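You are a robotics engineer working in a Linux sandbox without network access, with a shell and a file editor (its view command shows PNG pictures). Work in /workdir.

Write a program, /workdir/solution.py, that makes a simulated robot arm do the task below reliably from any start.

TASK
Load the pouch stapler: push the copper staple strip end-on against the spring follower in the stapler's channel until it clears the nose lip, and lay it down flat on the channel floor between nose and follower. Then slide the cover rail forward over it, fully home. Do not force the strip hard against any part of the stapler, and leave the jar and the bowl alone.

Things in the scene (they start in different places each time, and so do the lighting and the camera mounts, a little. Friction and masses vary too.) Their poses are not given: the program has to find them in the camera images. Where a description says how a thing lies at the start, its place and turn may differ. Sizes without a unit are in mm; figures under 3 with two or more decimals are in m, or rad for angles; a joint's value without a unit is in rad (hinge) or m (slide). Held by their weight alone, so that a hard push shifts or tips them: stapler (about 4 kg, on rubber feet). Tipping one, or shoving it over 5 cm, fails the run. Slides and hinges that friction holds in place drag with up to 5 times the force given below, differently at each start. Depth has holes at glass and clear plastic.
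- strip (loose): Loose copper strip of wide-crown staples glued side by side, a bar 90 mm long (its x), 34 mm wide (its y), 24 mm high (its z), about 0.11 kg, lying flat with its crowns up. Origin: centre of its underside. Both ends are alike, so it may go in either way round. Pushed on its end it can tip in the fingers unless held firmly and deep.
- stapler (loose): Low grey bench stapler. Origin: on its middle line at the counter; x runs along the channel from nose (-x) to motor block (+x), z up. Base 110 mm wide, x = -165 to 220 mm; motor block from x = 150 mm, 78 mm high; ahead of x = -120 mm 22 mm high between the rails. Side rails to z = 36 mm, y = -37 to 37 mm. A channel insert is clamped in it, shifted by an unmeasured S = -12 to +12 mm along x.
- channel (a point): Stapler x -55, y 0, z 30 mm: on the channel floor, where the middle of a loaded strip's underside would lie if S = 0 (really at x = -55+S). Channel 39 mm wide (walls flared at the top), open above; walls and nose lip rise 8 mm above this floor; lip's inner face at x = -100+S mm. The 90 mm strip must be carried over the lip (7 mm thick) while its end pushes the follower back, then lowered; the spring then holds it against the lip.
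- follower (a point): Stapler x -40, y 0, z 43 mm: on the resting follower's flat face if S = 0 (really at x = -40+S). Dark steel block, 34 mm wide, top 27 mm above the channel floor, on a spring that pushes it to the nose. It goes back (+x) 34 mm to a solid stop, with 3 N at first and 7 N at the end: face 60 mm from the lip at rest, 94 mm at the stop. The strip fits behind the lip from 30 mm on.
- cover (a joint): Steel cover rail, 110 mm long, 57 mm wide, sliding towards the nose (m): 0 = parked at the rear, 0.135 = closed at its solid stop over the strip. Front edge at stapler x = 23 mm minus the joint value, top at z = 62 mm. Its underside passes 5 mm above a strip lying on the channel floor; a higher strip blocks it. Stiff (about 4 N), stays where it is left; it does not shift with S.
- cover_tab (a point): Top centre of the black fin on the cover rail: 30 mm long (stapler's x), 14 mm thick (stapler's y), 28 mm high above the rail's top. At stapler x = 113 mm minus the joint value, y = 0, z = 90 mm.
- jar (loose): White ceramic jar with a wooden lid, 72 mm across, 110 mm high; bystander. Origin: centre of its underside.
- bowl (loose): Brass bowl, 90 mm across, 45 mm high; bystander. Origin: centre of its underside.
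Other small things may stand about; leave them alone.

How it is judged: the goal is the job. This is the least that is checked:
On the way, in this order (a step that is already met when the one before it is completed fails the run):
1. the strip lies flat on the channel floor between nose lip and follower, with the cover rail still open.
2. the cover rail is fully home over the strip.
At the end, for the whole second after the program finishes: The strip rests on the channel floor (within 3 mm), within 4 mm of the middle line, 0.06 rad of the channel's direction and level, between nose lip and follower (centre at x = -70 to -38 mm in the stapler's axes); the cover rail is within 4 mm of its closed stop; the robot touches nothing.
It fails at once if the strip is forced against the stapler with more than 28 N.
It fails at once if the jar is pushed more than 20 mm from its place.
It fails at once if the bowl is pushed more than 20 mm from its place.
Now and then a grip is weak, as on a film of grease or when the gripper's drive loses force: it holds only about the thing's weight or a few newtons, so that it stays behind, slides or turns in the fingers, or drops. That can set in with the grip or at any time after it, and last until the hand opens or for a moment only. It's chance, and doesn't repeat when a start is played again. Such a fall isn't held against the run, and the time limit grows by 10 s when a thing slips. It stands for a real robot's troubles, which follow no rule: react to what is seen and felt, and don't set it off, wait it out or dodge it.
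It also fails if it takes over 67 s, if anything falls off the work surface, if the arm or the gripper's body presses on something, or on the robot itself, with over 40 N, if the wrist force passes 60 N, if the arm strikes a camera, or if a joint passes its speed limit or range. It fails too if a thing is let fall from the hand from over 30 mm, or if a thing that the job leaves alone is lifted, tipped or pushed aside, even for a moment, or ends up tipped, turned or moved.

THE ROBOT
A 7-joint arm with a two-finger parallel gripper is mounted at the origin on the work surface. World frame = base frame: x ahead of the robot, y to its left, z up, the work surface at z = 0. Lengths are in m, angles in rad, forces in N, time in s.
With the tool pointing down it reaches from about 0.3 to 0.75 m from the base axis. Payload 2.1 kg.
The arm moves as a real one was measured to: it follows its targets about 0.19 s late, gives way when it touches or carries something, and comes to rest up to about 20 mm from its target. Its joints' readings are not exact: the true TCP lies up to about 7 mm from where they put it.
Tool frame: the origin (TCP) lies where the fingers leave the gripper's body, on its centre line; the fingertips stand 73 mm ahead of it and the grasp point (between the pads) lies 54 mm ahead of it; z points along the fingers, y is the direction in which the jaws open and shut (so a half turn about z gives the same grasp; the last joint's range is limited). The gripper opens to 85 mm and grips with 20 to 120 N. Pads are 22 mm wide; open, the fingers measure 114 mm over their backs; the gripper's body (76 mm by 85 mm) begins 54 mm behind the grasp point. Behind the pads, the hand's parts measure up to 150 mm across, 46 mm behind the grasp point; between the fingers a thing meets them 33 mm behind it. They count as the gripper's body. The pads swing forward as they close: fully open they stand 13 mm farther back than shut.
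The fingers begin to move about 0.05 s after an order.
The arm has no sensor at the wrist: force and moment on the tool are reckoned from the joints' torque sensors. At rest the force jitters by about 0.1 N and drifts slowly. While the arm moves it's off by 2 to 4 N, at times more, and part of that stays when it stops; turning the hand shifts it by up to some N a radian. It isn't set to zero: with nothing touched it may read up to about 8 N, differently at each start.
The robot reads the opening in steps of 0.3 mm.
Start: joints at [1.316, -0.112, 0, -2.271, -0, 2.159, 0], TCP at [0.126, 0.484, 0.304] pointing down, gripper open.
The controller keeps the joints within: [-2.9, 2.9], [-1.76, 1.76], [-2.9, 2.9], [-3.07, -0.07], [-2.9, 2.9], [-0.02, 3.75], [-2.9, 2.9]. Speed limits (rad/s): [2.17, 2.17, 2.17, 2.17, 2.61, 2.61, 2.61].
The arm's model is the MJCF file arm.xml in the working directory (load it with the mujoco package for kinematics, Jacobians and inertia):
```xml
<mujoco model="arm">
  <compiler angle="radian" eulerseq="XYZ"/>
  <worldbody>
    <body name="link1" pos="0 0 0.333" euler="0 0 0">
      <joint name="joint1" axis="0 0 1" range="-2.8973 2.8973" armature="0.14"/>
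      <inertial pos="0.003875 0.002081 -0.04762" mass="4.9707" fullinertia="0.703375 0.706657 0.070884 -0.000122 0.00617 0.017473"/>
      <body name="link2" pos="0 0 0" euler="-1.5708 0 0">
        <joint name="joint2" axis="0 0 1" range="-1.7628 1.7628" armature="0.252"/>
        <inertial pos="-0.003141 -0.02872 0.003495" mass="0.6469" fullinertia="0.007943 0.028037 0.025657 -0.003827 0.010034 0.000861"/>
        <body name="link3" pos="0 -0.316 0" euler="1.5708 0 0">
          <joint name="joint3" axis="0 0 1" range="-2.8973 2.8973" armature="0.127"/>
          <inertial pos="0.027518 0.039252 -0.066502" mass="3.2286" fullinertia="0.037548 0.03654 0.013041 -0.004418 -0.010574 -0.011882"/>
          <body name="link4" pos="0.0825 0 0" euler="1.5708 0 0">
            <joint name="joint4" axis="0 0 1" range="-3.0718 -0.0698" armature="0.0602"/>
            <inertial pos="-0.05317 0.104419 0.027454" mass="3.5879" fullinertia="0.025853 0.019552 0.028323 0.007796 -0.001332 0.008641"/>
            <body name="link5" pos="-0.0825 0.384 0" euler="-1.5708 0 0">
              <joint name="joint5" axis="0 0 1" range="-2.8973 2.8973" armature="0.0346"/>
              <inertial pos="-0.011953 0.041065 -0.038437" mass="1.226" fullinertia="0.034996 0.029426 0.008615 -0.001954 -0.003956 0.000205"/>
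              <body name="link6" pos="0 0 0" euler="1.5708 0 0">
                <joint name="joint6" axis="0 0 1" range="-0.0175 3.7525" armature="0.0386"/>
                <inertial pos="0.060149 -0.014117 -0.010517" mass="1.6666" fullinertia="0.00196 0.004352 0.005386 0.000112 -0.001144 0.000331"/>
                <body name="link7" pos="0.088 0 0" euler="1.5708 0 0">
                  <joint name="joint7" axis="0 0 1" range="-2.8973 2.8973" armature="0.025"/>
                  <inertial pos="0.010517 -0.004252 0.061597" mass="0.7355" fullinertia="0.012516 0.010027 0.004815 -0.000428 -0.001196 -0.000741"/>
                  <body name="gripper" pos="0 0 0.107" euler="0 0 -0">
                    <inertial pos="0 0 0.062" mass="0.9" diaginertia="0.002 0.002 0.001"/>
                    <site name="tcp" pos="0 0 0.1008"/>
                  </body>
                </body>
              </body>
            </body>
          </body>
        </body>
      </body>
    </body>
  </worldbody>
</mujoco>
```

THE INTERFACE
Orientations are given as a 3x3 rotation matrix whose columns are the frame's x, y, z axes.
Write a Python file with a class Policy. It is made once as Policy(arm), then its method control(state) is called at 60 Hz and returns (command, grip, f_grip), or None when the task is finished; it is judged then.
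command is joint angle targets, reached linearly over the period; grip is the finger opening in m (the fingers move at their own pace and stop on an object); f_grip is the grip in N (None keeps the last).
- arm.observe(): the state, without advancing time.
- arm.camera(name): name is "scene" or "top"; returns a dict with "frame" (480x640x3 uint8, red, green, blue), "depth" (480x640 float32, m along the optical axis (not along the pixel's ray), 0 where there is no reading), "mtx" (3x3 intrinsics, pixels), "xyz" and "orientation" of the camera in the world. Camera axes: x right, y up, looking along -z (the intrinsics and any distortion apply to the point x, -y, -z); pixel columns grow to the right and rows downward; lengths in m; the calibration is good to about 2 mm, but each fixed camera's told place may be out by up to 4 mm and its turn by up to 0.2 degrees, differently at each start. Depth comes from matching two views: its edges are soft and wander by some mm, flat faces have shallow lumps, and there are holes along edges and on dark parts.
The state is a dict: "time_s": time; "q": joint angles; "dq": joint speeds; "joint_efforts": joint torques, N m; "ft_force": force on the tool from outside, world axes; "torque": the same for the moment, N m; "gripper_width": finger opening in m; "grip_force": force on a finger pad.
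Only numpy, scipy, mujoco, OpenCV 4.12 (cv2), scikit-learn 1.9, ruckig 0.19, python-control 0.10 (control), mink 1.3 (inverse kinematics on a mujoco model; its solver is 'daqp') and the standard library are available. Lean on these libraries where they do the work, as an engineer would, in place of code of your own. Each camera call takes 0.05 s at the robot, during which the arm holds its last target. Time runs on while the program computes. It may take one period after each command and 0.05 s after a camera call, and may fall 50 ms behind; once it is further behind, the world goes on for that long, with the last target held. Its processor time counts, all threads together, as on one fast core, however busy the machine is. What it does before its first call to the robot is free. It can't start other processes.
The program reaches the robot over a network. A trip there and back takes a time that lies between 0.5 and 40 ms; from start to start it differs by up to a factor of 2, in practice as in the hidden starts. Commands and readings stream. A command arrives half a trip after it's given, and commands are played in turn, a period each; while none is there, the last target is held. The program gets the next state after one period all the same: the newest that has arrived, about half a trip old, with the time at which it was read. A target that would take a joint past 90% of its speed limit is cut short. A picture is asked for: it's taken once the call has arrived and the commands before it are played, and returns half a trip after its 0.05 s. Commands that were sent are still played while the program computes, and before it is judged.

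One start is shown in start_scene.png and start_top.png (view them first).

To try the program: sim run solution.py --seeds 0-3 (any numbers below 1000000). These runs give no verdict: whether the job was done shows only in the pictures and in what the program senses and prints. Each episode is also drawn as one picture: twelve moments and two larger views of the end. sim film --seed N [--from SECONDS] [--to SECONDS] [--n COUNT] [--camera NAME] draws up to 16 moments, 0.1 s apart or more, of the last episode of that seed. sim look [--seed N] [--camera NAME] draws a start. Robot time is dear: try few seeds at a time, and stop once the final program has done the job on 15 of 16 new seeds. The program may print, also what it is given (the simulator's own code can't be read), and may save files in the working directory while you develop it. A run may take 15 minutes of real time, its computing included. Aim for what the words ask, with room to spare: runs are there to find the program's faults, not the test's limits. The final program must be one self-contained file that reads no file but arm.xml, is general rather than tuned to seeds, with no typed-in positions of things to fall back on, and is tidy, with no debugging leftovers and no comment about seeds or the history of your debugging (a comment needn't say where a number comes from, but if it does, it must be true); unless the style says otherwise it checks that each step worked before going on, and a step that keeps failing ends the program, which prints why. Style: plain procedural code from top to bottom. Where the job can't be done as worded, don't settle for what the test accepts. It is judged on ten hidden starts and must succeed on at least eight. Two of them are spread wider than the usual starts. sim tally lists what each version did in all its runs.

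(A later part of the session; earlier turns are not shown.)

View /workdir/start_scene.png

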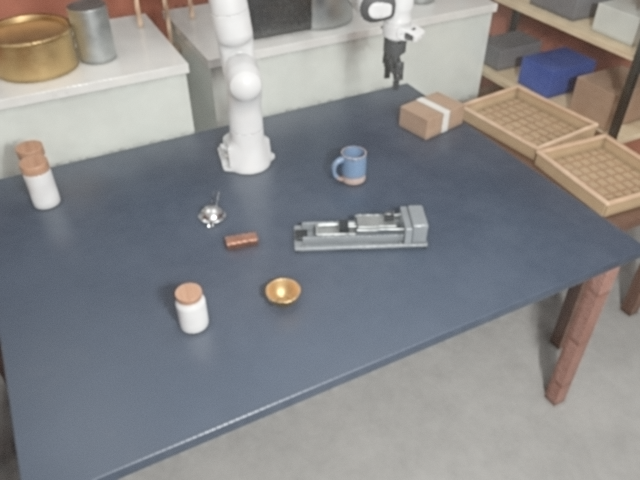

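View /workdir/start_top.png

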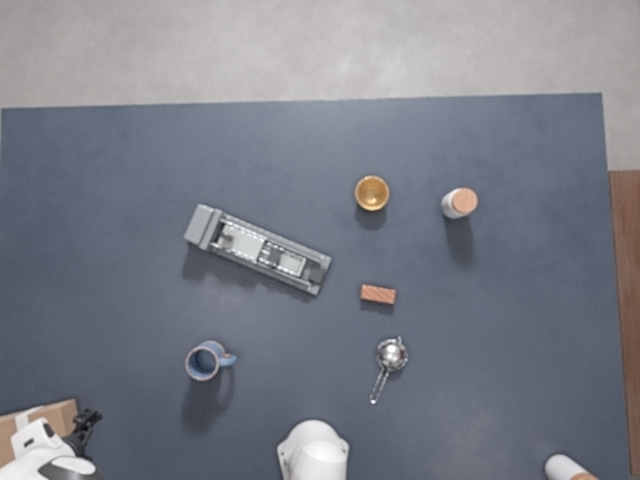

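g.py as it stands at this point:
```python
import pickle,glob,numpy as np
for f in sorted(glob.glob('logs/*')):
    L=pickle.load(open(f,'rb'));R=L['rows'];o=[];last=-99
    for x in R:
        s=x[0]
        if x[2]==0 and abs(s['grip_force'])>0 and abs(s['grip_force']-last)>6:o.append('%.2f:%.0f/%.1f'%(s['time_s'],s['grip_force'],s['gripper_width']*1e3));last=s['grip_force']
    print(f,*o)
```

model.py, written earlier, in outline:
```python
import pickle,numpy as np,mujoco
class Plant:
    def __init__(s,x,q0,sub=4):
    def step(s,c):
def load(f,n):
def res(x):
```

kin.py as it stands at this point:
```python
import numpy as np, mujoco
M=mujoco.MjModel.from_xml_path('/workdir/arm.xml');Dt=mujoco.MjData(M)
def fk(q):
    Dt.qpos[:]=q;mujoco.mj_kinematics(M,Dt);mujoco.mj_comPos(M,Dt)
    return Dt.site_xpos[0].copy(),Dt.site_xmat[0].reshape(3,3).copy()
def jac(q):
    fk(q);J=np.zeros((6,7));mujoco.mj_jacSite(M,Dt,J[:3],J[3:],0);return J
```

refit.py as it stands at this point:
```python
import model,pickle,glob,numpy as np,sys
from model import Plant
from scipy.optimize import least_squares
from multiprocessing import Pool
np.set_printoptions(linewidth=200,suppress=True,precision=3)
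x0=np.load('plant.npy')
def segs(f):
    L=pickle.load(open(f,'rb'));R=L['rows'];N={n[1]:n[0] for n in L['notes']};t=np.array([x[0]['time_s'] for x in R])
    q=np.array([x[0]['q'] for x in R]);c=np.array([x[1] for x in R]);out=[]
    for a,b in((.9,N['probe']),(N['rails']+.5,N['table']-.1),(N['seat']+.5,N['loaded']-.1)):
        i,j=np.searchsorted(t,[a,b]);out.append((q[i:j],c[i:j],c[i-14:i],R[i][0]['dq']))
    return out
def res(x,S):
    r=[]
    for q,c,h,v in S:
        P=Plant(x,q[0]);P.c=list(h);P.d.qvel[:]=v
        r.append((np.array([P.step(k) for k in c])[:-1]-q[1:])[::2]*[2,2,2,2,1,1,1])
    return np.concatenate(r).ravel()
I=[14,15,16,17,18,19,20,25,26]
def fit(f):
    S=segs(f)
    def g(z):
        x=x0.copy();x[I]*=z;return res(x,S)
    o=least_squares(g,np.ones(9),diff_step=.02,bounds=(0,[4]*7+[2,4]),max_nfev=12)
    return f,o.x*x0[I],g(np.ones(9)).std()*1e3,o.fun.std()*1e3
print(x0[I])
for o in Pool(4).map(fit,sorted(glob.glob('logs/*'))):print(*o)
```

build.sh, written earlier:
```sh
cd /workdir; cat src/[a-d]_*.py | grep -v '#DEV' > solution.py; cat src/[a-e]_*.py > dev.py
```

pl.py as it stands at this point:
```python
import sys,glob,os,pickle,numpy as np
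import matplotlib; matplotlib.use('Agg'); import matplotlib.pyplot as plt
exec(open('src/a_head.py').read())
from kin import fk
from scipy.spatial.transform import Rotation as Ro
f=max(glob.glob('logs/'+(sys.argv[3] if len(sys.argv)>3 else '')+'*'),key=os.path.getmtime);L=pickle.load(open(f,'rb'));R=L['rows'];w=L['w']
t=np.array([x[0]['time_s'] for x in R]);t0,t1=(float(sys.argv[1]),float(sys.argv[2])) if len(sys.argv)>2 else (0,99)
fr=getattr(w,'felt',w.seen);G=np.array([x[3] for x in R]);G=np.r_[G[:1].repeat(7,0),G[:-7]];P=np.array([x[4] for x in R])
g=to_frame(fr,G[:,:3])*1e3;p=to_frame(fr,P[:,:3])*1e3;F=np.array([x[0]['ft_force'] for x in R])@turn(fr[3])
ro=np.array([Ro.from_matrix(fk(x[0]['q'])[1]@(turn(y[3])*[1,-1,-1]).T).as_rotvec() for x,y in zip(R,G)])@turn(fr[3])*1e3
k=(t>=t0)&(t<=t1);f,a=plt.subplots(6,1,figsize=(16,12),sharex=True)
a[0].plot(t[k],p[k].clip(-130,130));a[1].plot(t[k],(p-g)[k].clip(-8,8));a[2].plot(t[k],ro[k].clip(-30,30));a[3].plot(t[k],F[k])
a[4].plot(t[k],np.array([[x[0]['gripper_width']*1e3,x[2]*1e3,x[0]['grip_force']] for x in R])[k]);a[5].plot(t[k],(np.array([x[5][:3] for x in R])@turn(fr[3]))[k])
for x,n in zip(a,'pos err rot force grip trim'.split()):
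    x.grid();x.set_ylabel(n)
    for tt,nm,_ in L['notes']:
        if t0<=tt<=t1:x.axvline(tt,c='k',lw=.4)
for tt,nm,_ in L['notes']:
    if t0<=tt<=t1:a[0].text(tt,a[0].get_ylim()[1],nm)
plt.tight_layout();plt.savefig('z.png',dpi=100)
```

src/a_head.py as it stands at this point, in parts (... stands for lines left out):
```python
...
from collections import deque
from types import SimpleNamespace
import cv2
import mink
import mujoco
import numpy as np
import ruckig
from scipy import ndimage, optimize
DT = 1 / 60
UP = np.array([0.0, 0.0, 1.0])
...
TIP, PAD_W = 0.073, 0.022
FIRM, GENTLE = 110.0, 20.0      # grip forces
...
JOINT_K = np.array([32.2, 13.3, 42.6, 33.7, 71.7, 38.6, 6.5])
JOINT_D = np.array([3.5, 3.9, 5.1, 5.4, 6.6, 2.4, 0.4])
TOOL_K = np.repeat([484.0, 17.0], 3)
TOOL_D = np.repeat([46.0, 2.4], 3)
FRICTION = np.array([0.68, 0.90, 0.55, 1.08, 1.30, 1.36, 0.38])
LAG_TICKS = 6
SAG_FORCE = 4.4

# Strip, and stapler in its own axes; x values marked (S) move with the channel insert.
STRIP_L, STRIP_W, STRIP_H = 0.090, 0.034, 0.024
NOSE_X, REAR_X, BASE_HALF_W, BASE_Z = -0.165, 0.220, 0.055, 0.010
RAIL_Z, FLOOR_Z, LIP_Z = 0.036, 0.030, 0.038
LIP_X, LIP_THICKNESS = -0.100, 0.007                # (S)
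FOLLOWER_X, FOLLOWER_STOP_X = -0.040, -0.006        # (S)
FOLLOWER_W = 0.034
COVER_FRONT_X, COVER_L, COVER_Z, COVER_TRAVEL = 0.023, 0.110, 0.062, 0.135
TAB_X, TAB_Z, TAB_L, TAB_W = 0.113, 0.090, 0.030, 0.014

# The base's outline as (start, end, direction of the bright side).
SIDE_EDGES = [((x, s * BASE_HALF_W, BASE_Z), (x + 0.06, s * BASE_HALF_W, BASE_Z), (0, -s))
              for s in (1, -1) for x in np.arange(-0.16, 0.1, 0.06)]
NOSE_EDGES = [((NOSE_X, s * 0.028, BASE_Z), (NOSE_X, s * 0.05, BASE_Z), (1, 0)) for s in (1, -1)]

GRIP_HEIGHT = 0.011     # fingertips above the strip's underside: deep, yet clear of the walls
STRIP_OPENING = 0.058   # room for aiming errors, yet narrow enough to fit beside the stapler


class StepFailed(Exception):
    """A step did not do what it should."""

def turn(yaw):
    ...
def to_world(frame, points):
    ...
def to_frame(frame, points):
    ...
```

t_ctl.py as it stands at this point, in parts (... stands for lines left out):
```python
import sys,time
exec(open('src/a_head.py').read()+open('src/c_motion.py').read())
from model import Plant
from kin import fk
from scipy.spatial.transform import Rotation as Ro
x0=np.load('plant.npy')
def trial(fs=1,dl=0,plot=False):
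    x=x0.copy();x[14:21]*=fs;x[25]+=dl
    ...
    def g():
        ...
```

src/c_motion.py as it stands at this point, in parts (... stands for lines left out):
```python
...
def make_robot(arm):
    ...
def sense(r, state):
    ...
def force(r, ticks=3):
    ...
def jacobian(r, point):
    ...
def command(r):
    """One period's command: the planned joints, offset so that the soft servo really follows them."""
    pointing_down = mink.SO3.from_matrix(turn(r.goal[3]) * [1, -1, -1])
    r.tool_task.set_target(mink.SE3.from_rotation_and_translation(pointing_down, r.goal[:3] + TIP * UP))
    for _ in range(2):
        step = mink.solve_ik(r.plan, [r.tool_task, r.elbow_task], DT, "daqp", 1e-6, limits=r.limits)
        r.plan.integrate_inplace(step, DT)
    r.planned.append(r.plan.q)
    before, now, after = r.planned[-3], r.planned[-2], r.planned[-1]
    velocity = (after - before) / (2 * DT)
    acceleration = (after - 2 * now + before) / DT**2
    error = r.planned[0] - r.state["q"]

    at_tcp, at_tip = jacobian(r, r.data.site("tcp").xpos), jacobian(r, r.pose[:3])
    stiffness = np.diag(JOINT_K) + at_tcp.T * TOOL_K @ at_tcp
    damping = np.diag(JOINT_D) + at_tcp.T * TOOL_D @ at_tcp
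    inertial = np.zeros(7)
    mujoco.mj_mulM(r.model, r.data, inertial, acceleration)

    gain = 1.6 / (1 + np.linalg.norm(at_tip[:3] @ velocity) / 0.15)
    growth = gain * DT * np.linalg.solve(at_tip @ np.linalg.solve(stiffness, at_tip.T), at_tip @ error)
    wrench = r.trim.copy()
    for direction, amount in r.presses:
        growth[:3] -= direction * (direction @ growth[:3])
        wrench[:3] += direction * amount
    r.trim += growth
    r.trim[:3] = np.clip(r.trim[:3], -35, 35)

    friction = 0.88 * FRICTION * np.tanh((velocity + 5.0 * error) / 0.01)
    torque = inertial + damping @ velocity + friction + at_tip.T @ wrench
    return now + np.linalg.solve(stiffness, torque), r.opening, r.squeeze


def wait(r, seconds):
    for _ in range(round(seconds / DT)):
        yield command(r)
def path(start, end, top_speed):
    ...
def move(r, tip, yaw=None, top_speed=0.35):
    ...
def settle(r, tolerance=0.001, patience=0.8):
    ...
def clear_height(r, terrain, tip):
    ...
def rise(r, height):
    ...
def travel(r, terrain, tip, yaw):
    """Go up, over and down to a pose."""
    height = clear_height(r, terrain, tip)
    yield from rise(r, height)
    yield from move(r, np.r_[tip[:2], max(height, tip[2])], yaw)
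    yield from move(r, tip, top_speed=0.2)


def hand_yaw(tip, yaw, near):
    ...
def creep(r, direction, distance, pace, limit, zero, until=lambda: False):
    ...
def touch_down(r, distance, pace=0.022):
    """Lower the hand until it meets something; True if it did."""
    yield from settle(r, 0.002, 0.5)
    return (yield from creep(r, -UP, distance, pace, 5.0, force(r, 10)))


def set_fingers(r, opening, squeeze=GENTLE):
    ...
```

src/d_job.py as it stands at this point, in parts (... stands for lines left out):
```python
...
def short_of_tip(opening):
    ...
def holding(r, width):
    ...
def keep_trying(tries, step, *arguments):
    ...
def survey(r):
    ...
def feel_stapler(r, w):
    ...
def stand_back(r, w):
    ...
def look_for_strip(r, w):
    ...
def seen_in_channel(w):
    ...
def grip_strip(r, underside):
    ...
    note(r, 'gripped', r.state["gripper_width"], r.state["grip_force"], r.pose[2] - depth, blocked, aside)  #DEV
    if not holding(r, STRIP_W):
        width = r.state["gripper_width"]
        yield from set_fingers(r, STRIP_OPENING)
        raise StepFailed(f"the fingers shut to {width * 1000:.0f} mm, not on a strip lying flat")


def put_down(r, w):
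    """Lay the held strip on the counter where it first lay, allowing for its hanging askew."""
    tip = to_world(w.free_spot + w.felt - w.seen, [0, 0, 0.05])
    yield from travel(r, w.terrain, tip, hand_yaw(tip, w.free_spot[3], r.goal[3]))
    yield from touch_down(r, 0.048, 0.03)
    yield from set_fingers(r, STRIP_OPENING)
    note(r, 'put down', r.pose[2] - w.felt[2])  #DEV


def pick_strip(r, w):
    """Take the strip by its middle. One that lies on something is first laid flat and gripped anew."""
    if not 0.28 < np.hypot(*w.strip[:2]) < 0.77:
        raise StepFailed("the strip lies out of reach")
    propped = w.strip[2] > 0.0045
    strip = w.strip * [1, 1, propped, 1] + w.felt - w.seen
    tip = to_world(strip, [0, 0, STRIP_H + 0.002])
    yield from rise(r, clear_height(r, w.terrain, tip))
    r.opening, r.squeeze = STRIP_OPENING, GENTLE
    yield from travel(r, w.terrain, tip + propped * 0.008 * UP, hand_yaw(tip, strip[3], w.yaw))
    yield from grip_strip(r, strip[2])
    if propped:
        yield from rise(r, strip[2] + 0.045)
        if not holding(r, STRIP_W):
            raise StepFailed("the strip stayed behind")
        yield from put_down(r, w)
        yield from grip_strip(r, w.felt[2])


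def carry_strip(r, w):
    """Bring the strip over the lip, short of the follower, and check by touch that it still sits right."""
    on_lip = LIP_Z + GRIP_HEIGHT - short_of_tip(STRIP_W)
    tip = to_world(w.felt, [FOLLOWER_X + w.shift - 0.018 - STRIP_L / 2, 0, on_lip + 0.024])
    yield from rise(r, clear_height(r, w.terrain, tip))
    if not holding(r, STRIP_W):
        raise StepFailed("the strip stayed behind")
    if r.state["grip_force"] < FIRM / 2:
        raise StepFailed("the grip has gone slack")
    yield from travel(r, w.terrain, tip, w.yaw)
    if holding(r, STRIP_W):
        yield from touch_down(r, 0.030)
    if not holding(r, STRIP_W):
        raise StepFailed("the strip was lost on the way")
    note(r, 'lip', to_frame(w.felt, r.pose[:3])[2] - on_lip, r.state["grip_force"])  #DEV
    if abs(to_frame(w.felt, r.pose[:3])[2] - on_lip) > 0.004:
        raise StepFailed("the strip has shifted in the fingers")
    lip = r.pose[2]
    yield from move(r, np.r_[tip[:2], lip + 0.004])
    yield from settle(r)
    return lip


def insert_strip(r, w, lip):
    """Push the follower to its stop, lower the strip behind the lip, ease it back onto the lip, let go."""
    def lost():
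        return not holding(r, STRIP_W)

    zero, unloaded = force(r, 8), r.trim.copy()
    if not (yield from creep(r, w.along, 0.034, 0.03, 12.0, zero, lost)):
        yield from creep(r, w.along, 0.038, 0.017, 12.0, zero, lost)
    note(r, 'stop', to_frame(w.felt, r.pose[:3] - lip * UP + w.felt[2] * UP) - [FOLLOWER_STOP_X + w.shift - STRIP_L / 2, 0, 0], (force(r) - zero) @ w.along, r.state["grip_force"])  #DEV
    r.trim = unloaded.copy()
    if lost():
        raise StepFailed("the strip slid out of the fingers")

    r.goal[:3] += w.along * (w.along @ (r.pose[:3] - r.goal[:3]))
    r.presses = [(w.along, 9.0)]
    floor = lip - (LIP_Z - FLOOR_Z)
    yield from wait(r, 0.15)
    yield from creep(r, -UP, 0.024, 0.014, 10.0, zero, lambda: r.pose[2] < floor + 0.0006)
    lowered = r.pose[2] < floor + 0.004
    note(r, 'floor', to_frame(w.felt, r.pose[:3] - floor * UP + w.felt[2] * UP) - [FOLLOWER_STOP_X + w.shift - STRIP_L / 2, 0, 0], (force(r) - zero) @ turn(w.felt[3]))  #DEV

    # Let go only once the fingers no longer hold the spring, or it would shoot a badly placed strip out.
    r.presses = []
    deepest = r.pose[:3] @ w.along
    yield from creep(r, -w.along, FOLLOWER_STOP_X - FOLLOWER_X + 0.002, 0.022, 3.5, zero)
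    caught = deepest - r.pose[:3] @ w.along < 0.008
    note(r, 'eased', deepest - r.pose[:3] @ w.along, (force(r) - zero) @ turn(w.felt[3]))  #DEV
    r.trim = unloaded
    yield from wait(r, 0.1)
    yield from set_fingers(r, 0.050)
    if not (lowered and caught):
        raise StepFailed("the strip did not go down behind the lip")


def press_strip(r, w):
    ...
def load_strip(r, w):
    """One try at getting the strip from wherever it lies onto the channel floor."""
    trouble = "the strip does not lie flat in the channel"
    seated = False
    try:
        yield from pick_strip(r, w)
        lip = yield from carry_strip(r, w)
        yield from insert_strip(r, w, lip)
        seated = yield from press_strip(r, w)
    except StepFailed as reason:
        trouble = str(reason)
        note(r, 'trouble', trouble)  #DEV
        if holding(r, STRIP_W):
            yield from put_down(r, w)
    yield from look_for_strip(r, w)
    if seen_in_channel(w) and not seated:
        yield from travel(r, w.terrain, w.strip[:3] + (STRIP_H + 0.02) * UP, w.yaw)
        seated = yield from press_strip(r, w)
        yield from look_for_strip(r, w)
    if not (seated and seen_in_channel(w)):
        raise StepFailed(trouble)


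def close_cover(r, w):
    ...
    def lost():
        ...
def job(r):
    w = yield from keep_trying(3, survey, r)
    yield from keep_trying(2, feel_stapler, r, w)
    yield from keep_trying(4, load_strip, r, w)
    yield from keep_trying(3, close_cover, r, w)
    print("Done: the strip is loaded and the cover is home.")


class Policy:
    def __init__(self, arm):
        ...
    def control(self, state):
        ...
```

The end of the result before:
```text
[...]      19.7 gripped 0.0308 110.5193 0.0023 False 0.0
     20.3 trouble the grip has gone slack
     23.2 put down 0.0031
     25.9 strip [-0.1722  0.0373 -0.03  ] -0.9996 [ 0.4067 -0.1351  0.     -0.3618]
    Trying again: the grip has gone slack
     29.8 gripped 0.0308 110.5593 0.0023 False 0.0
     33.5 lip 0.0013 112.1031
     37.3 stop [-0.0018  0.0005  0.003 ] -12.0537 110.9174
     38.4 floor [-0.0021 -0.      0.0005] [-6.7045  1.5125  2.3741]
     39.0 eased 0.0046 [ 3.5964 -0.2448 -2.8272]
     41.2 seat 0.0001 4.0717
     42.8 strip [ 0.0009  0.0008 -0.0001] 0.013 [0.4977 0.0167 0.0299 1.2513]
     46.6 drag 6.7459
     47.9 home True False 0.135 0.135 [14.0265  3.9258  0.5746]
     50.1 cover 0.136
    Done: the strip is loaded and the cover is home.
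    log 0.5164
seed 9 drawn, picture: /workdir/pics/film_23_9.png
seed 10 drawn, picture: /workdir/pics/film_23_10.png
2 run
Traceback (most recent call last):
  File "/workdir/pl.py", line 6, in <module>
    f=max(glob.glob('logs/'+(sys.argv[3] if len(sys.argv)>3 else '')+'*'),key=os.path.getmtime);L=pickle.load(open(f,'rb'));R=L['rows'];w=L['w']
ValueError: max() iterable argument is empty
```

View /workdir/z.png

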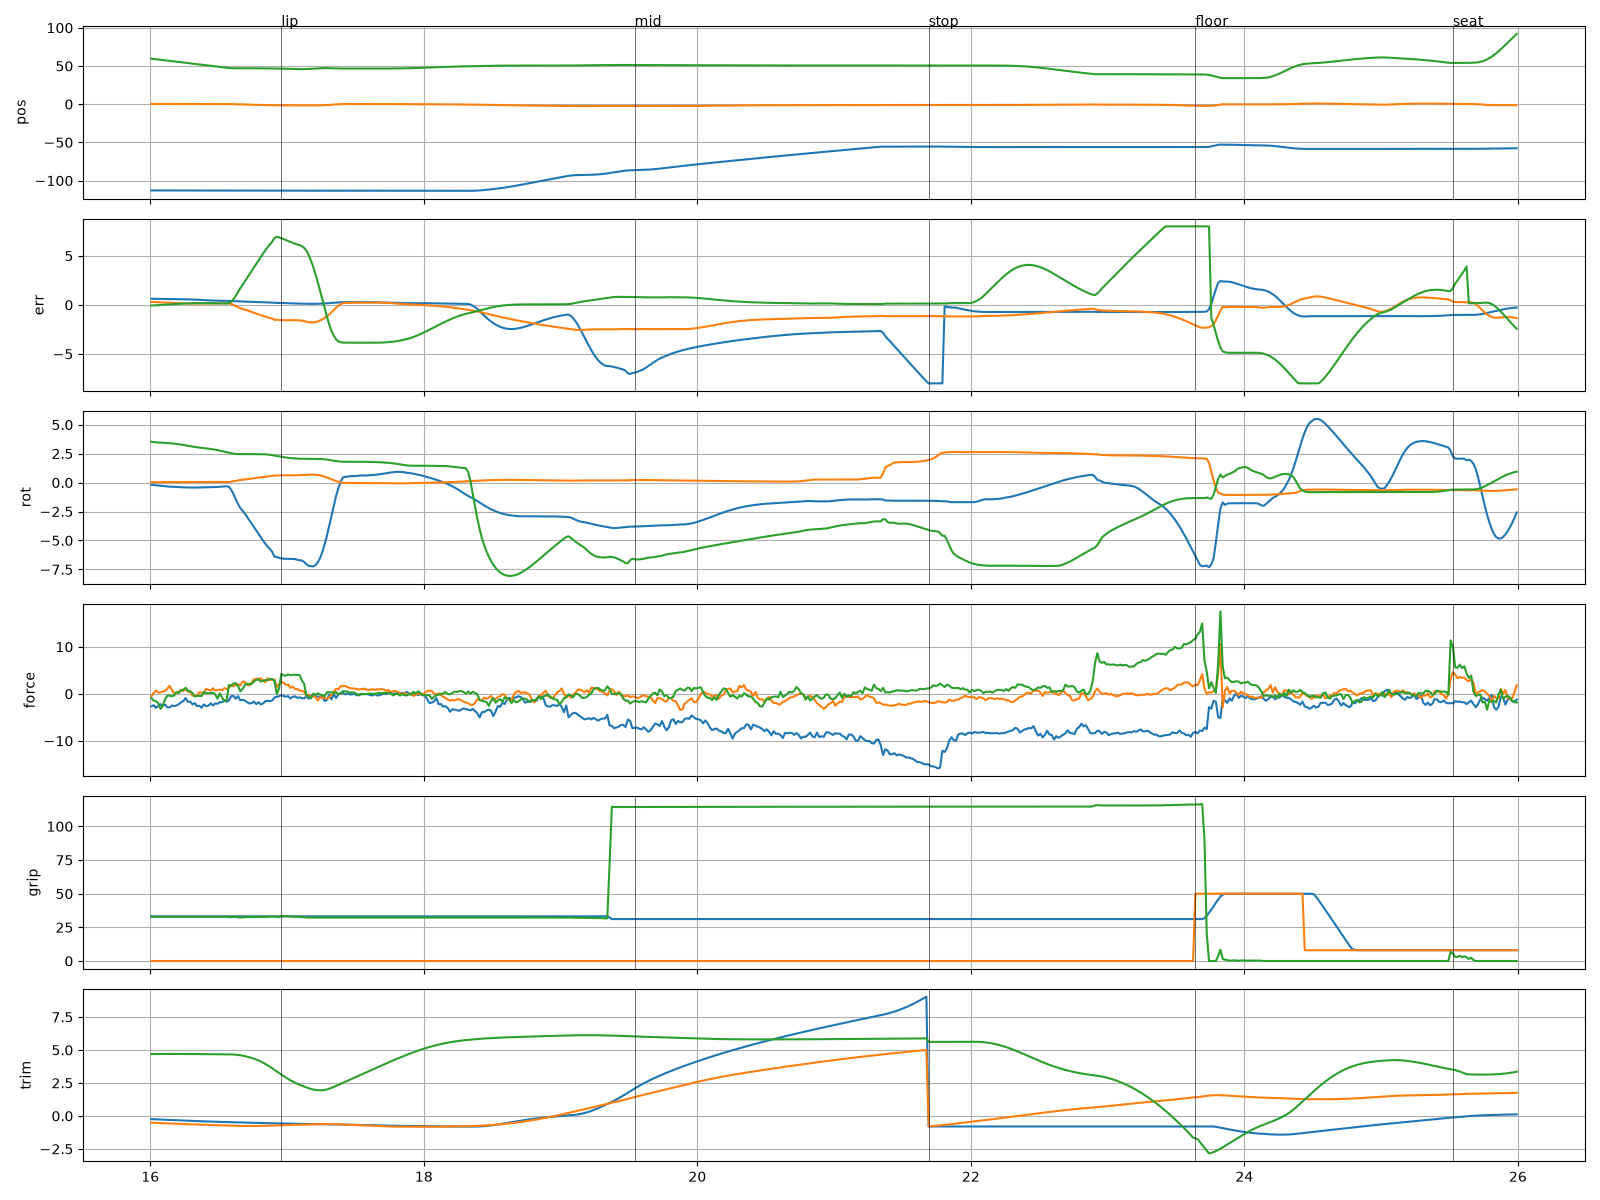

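```bash
cd /workdir; python pl.py 8 32 0.6836; cp z.png z2.png;  python pl.py 7 32 0.5164; python g.py | grep -e 5164 -e 6836
```

View /workdir/z.png

View /workdir/z2.png

```text
logs/0.5164.pkl 9.85:10/33.5 9.87:75/31.8 9.88:111/30.8 10.10:91/31.5 10.12:42/32.8 10.15:30/33.2 19.59:13/33.5 19.61:75/31.8 19.62:111/30.8 19.86:54/32.5 19.88:37/32.8 19.89:17/33.5 29.70:75/31.8 29.72:111/30.8 44.23:6/15.4 44.24:31/13.1 44.26:104/11.7
logs/0.6836.pkl 10.03:0/38.5 10.07:9/33.5 10.08:72/31.8 10.10:114/30.5 26.06:4/15.4 26.07:31/13.1 26.09:102/11.7
```

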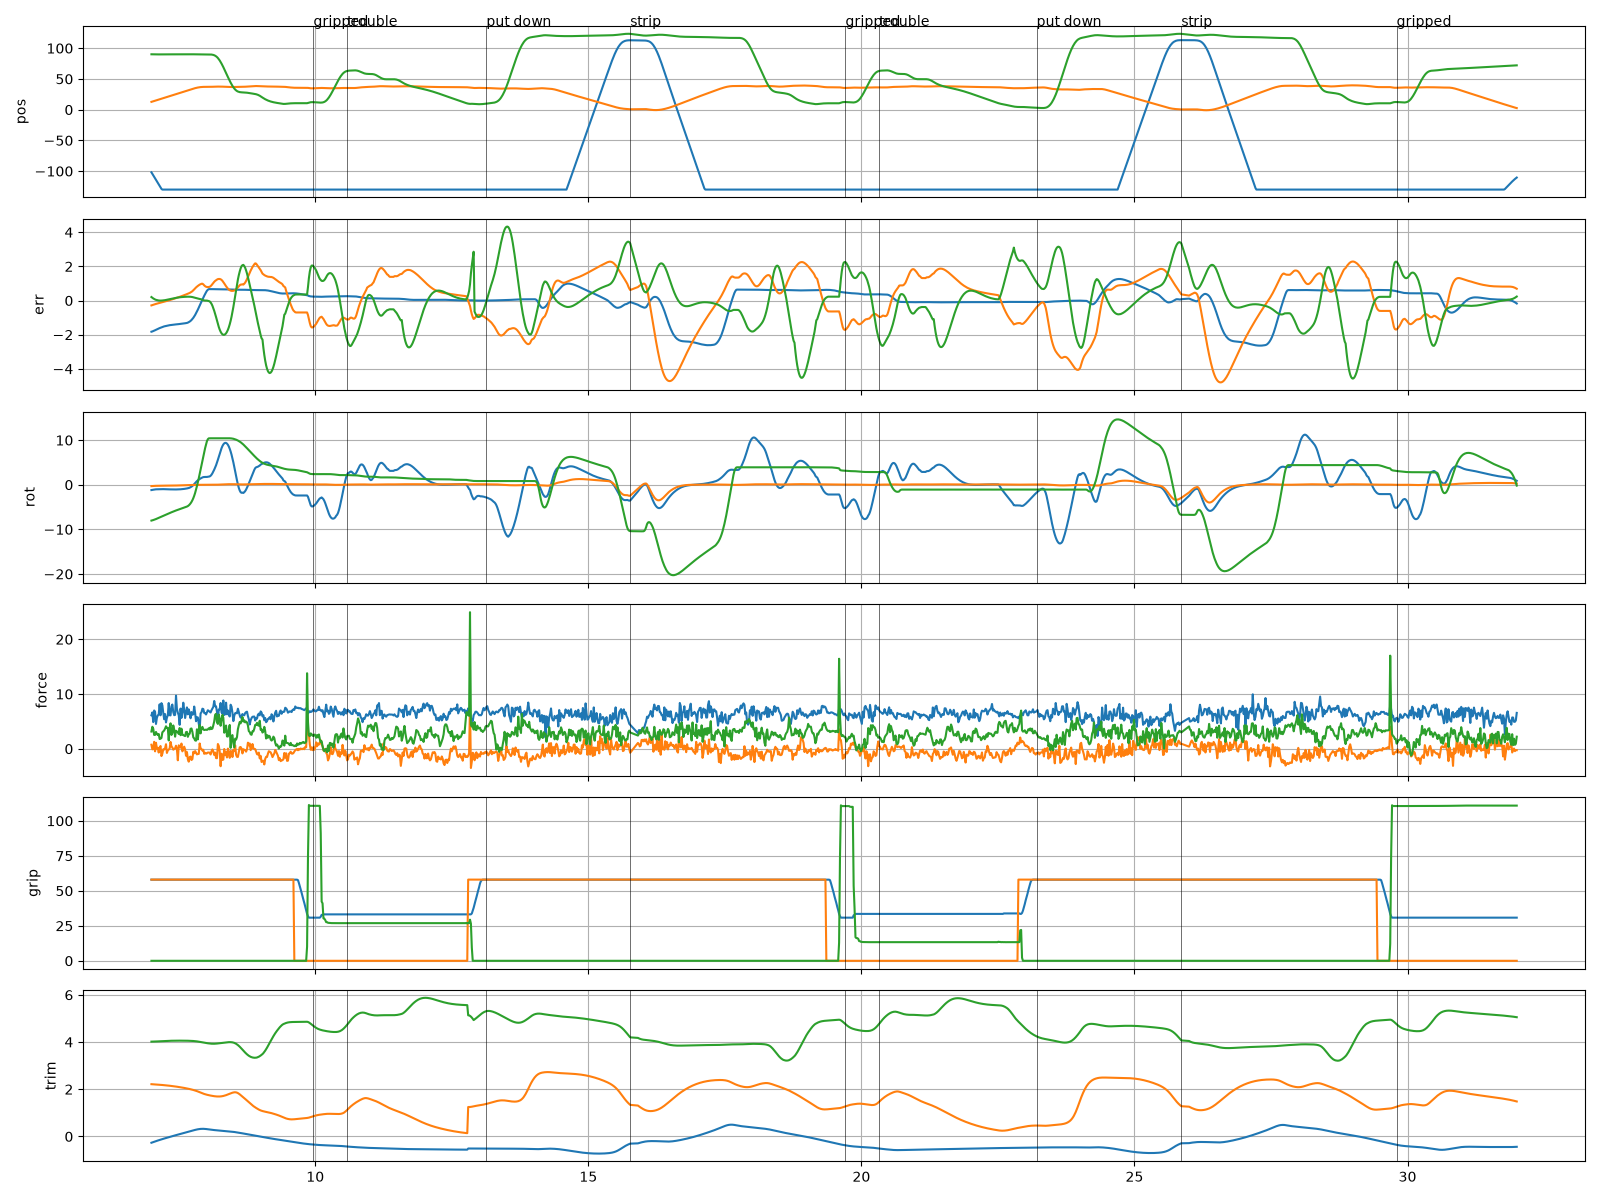

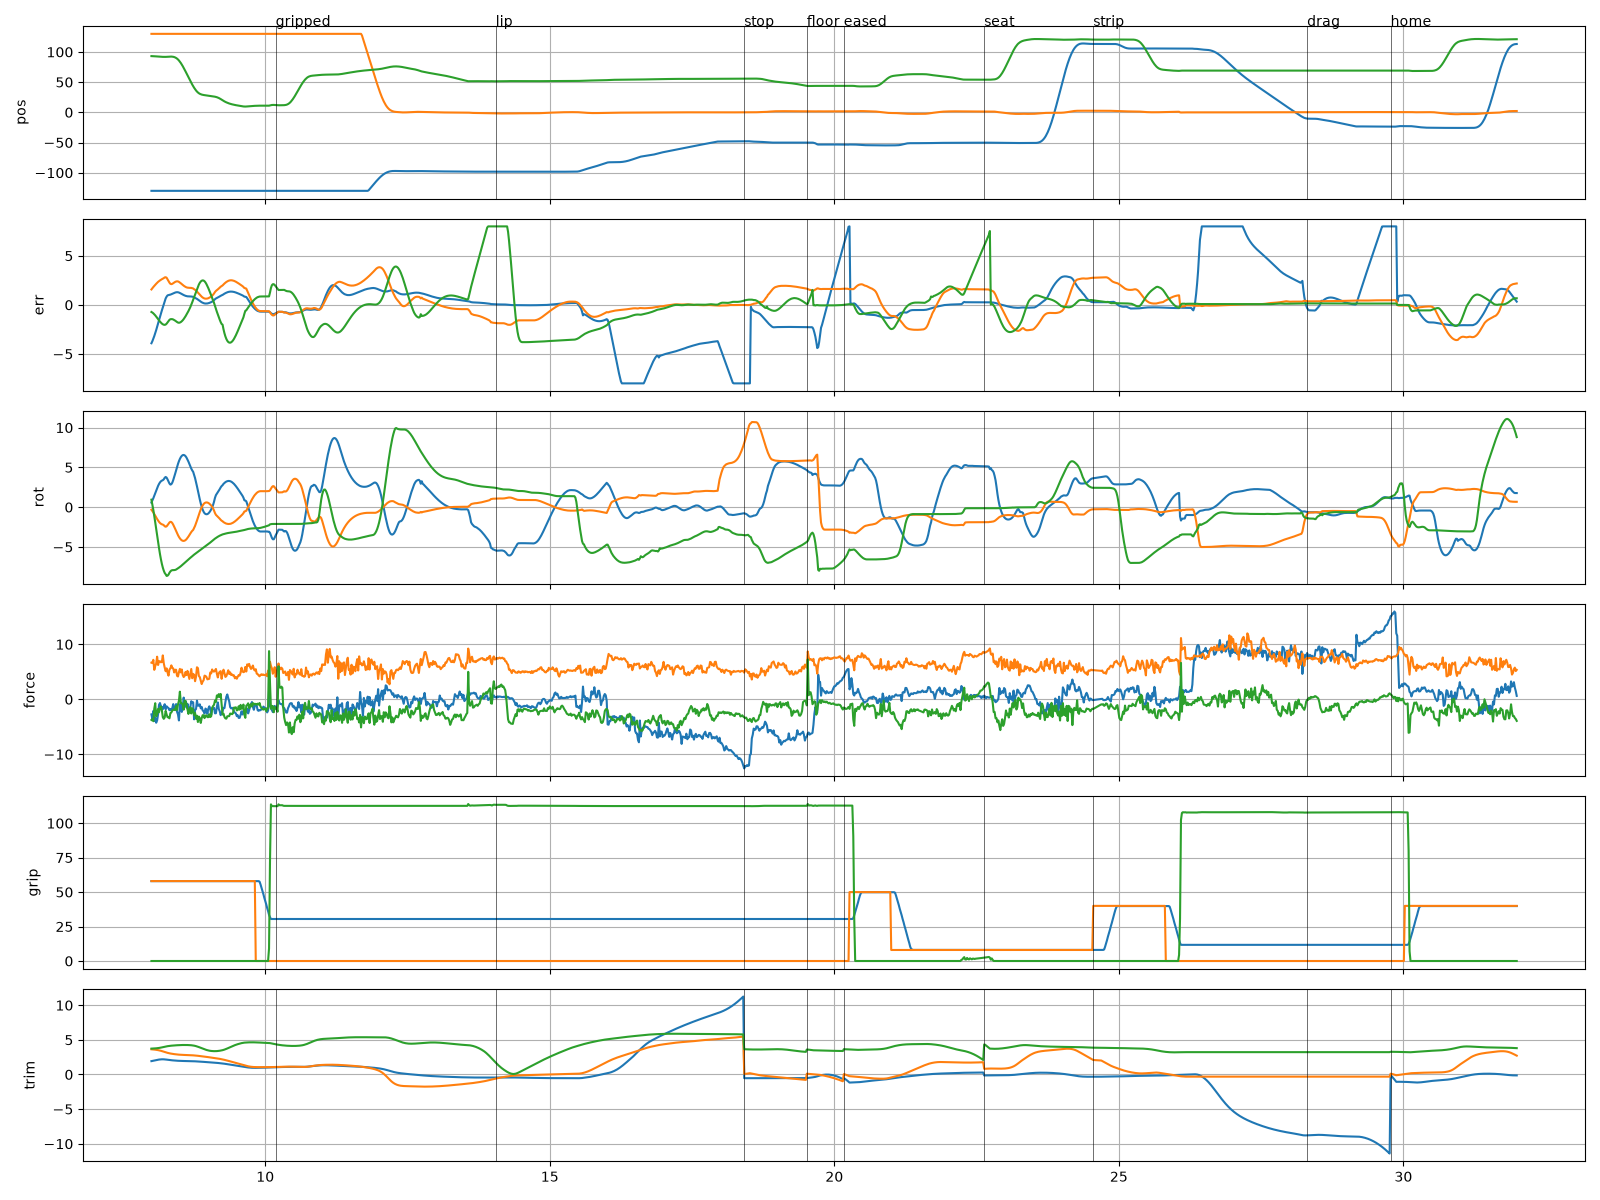

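```bash
cd /workdir; cat > refit.py <<'E'
import model,pickle,glob,numpy as np,sys,mujoco
from model import Plant
from kin import *
from scipy.optimize import least_squares
from multiprocessing import Pool
np.set_printoptions(linewidth=200,suppress=True,precision=3)
x0=np.load('plant.npy')
def grav(q):
    Dt.qpos[:]=q;Dt.qvel[:]=0;mujoco.mj_forward(M,Dt);return Dt.qfrc_bias.copy()
S=[]
for f in sorted(glob.glob('logs/*')):
    L=pickle.load(open(f,'rb'));R=L['rows'];N={}
    for n in L['notes']:N.setdefault(n[1],n[0])
    t=np.array([x[0]['time_s'] for x in R]);q=np.array([x[0]['q'] for x in R]);c=np.array([x[1] for x in R])
    for a,b in((.9,N['side']-1.2),(N['rails']+.5,N['table']-.1 if 'table' in N else N['gripped']-.5),(N['seat']+.5,N['seat']+1.5),(N['home']+.8,N['cover']-.1),(N['gripped']+.4,N['gripped']+2.4)):
        i,j=np.searchsorted(t,[a,b])
        for k in range(i,j-40,100):
            e=min(j,k+120);S.append((q[k:e],c[k:e],c[k-14:k],R[k][0]['dq'],np.array([grav(x) for x in q[k:e]]),1.08*(a==N['gripped']+.4)))
for f,n in(('e1.pkl',1200),('e2.pkl',740)):
    L=pickle.load(open(f,'rb'));q,c=model.load(f,n)
    for k in range(20,n-60,120):S.append((q[k:k+140],c[k:k+140],c[k-14:k],L[k][0]['dq'],np.array([grav(x) for x in q[k:k+140]]),0))
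def res(x):
    r=[]
    for q,c,h,v,G,w in S:
        P=Plant(x,q[0],3);P.fz+=w;P.c=list(h);P.d.qvel[:]=v;o=[]
        for k,g in zip(c,G):
            P.m.dof_frictionloss[:]=x[14:21]+np.array([0,x[28],0,x[29],0,0,0])*np.abs(g)
            b=x[30:37]-x[37]*g;P.ext=lambda q,v:b
            o.append(P.step(k))
        r.append((np.array(o)[:-1]-q[1:])[::3]*[2,2,2,2,1,1,1])
    return np.concatenate(r).ravel()
x0=np.r_[x0,.001,.001,np.zeros(8)];x0[27]=.01;sc=np.r_[x0[:27],.1,.02,.02,[.3]*7,.01]
pool=Pool(4)
def J(z):
    R=pool.map(res,[z*sc]+[(z+.02*e)*sc for e in np.eye(len(z))]);return (np.array(R[1:])-R[0]).T/.02
print(len(S),res(x0).reshape(-1,7).std(0)*1e3)
o=least_squares(lambda z:res(z*sc),x0/sc,J,bounds=(np.r_[[0]*30,[-5]*8],np.r_[[5]*25,2,5,3,[5]*10]),max_nfev=14)
x=o.x*sc;print(x[:21].reshape(3,7),x[21:28],x[28:30],x[30:],o.fun.reshape(-1,7).std(0)*1e3,sep='\n');np.save('plant2.npy',x)
E
time OMP_NUM_THREADS=1 python refit.py
```

```text
73 [3.106 8.256 1.366 9.927 1.09  3.155 3.407]
[[40.981 30.981 47.076 24.835 35.615 25.473  8.297]
 [ 4.32   7.015  5.213  5.155  3.086  1.975  0.706]
 [ 0.785  0.485  0.61   0.821  0.718  0.759  0.385]]
[403.116  35.854  13.848   1.787   0.079   3.815   0.101]
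[0.018 0.004]
[ 0.041  0.255 -0.004  0.557 -0.078  0.167 -0.086 -0.01 ]
[1.145 1.596 0.646 1.134 0.793 1.161 0.933]

real	2m19.333s
user	6m57.379s
sys	0m1.953s
```

```bash
cd /workdir; python - <<'E'
s=open('src/a_head.py').read()
i=s.index("JOINT_K");j=s.index("# Strip, and")
s=s[:i]+'''JOINT_K = np.array([41.0, 31.0, 47.0, 25.0, 35.6, 25.5, 8.3])
JOINT_D = np.array([4.3, 7.0, 5.2, 5.2, 3.1, 2.0, 0.7])
FLANGE_K = np.repeat([403.0, 14.0], 3)
FLANGE_D = np.repeat([36.0, 1.8], 3)
FRICTION = np.array([0.79, 0.49, 0.61, 0.82, 0.72, 0.76, 0.39])
FRICTION_PER_LOAD = np.array([0.0, 0.018, 0.0, 0.004, 0.0, 0.0, 0.0])
STRAY_TORQUE = np.array([0.04, 0.26, 0.0, 0.56, -0.08, 0.17, -0.09])
STRAY_PER_LOAD = 0.01
SAG_FORCE = 3.8
LAG_TICKS = 6

'''+s[j:]
s=s.replace("GRIP_HEIGHT = 0.011 ","GRIP_HEIGHT = 0.010 ")
open('src/a_head.py','w').write(s)
s=open('src/c_motion.py').read()
s=s.replace('''at_tcp, at_tip = jacobian(r, r.data.site("tcp").xpos)''','''at_flange, at_tip = jacobian(r, r.data.body("gripper").xpos)''').replace("at_tcp","at_flange").replace("TOOL_K","FLANGE_K").replace("TOOL_D","FLANGE_D")
s=s.replace('''    friction = 0.88 * FRICTION * np.tanh((velocity + 5.0 * error) / 0.01)
    torque = inertial + damping @ velocity + friction + at_tip.T @ wrench
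''','''    load = r.data.qfrc_bias
    friction = 0.88 * (FRICTION + FRICTION_PER_LOAD * np.abs(load)) * np.tanh((velocity + 5.0 * error) / 0.01)
    torque = inertial + damping @ velocity + friction + at_tip.T @ wrench - STRAY_TORQUE - STRAY_PER_LOAD * load
''')
s=s.replace('''    """Lower the hand until it meets something; True if it did."""
    yield from settle(r, 0.002, 0.5)
    return (yield from creep(r, -UP, distance, pace, 5.0, force(r, 10)))
''','''    """Lower the hand until it feels something or is held up; True if so."""
    def held_up():
        return r.pose[2] - r.goal[2] > pace * LAG_TICKS * DT + 0.006

    yield from settle(r, 0.002, 0.5)
    return (yield from creep(r, -UP, distance, pace, 5.0, force(r, 10), held_up))
''')
s=s.replace('''    height = clear_height(r, terrain, tip)
    yield from rise(r, height)
    yield from move(r, np.r_[tip[:2], max(height, tip[2])], yaw)
    yield from move(r, tip, top_speed=0.2)
''','''    if np.linalg.norm(tip[:2] - r.goal[:2]) > 0.005 or abs(yaw - r.goal[3]) > 0.1:
        height = clear_height(r, terrain, tip)
        yield from rise(r, height)
        yield from move(r, np.r_[tip[:2], max(height, tip[2])], yaw)
    yield from move(r, tip, yaw, top_speed=0.2)
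''')
open('src/c_motion.py','w').write(s)
s=open('src/d_job.py').read()
i=s.index("def put_down");j=s.index("def pick_strip")
s=s[:i]+'''def put_down(r, w):
    """Lay the held strip on the counter where it first lay; True if it did not hang askew in the fingers."""
    tip = to_world(w.free_spot + w.felt - w.seen, [0, 0, 0.045])
    yield from travel(r, w.terrain, tip, hand_yaw(tip, w.free_spot[3], r.goal[3]))
    yield from touch_down(r, 0.045 - GRIP_HEIGHT + 0.002, 0.03)
    straight = r.pose[2] < w.felt[2] + GRIP_HEIGHT + 0.008
    yield from set_fingers(r, STRIP_OPENING)
    note(r, 'put down', r.pose[2] - w.felt[2], straight)  #DEV
    return straight


'''+s[j:]
s=s.replace('''    yield from rise(r, clear_height(r, w.terrain, tip))
    r.opening, r.squeeze = STRIP_OPENING, GENTLE
''','''    r.opening, r.squeeze = STRIP_OPENING, GENTLE
''')
s=s.replace('''        yield from rise(r, strip[2] + 0.045)
        if not holding(r, STRIP_W):
            raise StepFailed("the strip stayed behind")
''','''        yield from rise(r, strip[2] + 0.045)
        if not holding(r, STRIP_W):
            raise StepFailed("the strip stayed behind")
''')
i=s.index("def carry_strip");j=s.index("    lip = r.pose[2]")
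s=s[:i]+'''def check_grip(r):
    if not holding(r, STRIP_W):
        raise StepFailed("the strip slipped out of the fingers")
    if r.state["grip_force"] < FIRM / 2:
        raise StepFailed("the grip has gone slack")


def carry_strip(r, w):
    """Bring the strip over the lip, short of the follower, and check by touch that it still sits right."""
    on_lip = LIP_Z + GRIP_HEIGHT
    tip = to_world(w.felt, [FOLLOWER_X + w.shift - 0.018 - STRIP_L / 2, 0, on_lip + 0.022])
    yield from rise(r, clear_height(r, w.terrain, tip))
    check_grip(r)
    yield from travel(r, w.terrain, tip, w.yaw)
    check_grip(r)
    touched = yield from touch_down(r, 0.036)
    check_grip(r)
    note(r, 'lip', to_frame(w.felt, r.pose[:3])[2] - on_lip, touched, r.state["grip_force"])  #DEV
    if not (touched and -0.0035 < to_frame(w.felt, r.pose[:3])[2] - on_lip < 0.005):
        raise StepFailed("the strip has shifted in the fingers")
'''+s[j:]
s=s.replace('raise StepFailed("the strip slid out of the fingers")','raise StepFailed("the strip slipped out of the fingers")')
s=s.replace("r.presses = [(w.along, 9.0)]","r.presses = [(w.along, 10.0)]")
s=s.replace('''        if holding(r, STRIP_W):
            yield from put_down(r, w)
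''','''        if holding(r, STRIP_W) and (yield from put_down(r, w)):
            w.strip = w.free_spot
            raise
''')
s=s.replace("keep_trying(4, load_strip","keep_trying(6, load_strip")
open('src/d_job.py','w').write(s)
E
sh build.sh; sim run dev.py --seeds 6-9; python pl.py 8 32 0.6836
```

View /workdir/z.png

```text
seed 6: ran (42.13 s, 0.06 s of it while the program computed)
  peaks (forces smoothed over 0.04 s; joint_speed as a share of its limit): {'wrist_N': 13.71, 'joint_speed': 0.49}
  printed:
      0.0 seen [0.5363 0.1181 0.     1.4576] 0.01 [ 0.5048 -0.3767  0.      0.4714] 0.0053 1.4576
      4.1 side -0.004 0.0368 -2.6664 1.963
      5.4 rails 0.0027
     10.2 gripped 0.0312 110.6368 0.0018 False 0.0
     13.7 lip 0.007 True 111.4929
     13.7 trouble the strip has shifted in the fingers
     17.7 put down 0.0177 True
    Trying again: the strip has shifted in the fingers
     19.9 gripped 0.0312 110.6019 0.0017 False 0.0
     23.7 lip -0.0001 True 112.8674
     28.1 stop [0.004  0.     0.0035] -12.0254 110.9823
     29.3 floor [ 0.0039 -0.0006  0.0004] [-8.2023  2.3246  3.2364]
     29.6 eased 0.0049 [4.8289 0.2774 2.7441]
     32.1 seat -0.0001 4.162
     33.7 strip [ 0.0016 -0.0004  0.0008] -0.0059 [0.5318 0.0749 0.0308 1.4517]
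     37.3 drag 5.8496
     38.6 home True False 0.135 0.1311 [12.9182 -0.7357  0.6781]
     40.7 cover 0.135
    Done: the strip is loaded and the cover is home.
    log 0.5363
seed 7: ran (32.1 s, 0.06 s of it while the program computed)
  peaks (forces smoothed over 0.04 s; joint_speed as a share of its limit): {'wrist_N': 18.32, 'joint_speed': 0.43}
  printed:
      0.0 seen [0.5352 0.2165 0.     1.3153] -0.006 [ 0.3523 -0.306   0.0002  0.4373] 0.0068 1.3153
      4.0 side -0.0037 0.0379 -2.5197 1.6524
      5.3 rails 0.0028
     10.2 gripped 0.0308 110.3959 0.0012 False 0.0
     13.7 lip 0.0009 True 110.6487
     18.0 stop [0.0061 0.0004 0.0036] -12.187 110.7698
     19.3 floor [ 0.0059 -0.0007  0.0005] [-8.751  -0.8159  3.6942]
     19.6 eased 0.0048 [ 3.6289 -0.9028 -1.9166]
     22.0 seat -0.0002 4.2335
     23.7 strip [ 0.0022  0.0001 -0.0017] 0.0192 [0.5202 0.1597 0.0283 1.3345]
     27.3 drag 12.0749
     28.6 home True False 0.135 0.1293 [19.2197  0.7722  1.094 ]
     30.7 cover 0.1355
    Done: the strip is loaded and the cover is home.
    log 0.5352
seed 8: ran (32.82 s, 0.07 s of it while the program computed)
  peaks (forces smoothed over 0.04 s; joint_speed as a share of its limit): {'wrist_N': 21.52, 'joint_speed': 0.43}
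  printed:
      0.0 seen [0.4728 0.0117 0.     1.8463] 0.0075 [ 0.5534 -0.3615  0.0016 -0.874 ] 0.0025 -1.2952
      5.4 side -0.0013 0.0338 -2.0313 2.5185
      6.7 rails 0.0021
     11.1 gripped 0.0312 110.9422 0.0015 False 0.0
     14.2 lip -0.0003 True 111.7277
     18.6 stop [0.0036 0.0004 0.0047] -12.0374 111.1335
     19.8 floor [0.0036 0.0004 0.0003] [-10.7704   0.8969   2.5624]
     20.0 eased 0.0048 [ 4.2784 -0.6868  0.2768]
     22.2 seat 0.0004 4.0869
     24.1 strip [ 0.0025  0.0003 -0.0008] -0.0104 [ 0.4848 -0.0317  0.0292 -1.2848]
     27.6 drag 11.7013
     29.0 home True False 0.135 0.1338 [18.9065  2.1076  4.7667]
     31.4 cover 0.1352
    Done: the strip is loaded and the cover is home.
    log 0.4728
seed 9: ran (32.83 s, 0.06 s of it while the program computed)
  peaks (forces smoothed over 0.04 s; joint_speed as a share of its limit): {'wrist_N': 14.84, 'joint_speed': 0.69}
  printed:
      0.0 seen [0.6836 0.144  0.     1.8371] 0.0045 [ 0.4411 -0.1402  0.0004 -0.1018] 0.007 -1.3045
      4.9 side 0.0022 0.0375 2.6516 3.2826
      6.2 rails 0.0035
     10.6 gripped 0.0308 110.8279 0.0015 False 0.0
     14.1 lip 0.0022 True 111.5308
     18.0 stop [-0.0003  0.0005  0.0048] -12.0954 111.1149
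     19.2 floor [-0.0007  0.0008  0.0005] [-10.1602  -0.7972   1.4172]
     19.4 eased 0.0048 [ 3.8485 -0.1894 -1.2227]
     22.0 seat 0.0001 4.1221
     23.9 strip [ 0.0019 -0.0002 -0.0008] -0.0095 [ 0.6966  0.0971  0.0292 -1.295 ]
     27.6 drag 7.0493
     29.0 home True False 0.135 0.1294 [14.1281 -1.2984  3.3222]
     31.4 cover 0.1345
    Done: the strip is loaded and the cover is home.
    log 0.6836
seed 6 drawn, picture: /workdir/pics/film_27_6.png
seed 7 drawn, picture: /workdir/pics/film_27_7.png
seed 8 drawn, picture: /workdir/pics/film_27_8.png
seed 9 drawn, picture: /workdir/pics/film_27_9.png
4 run
```

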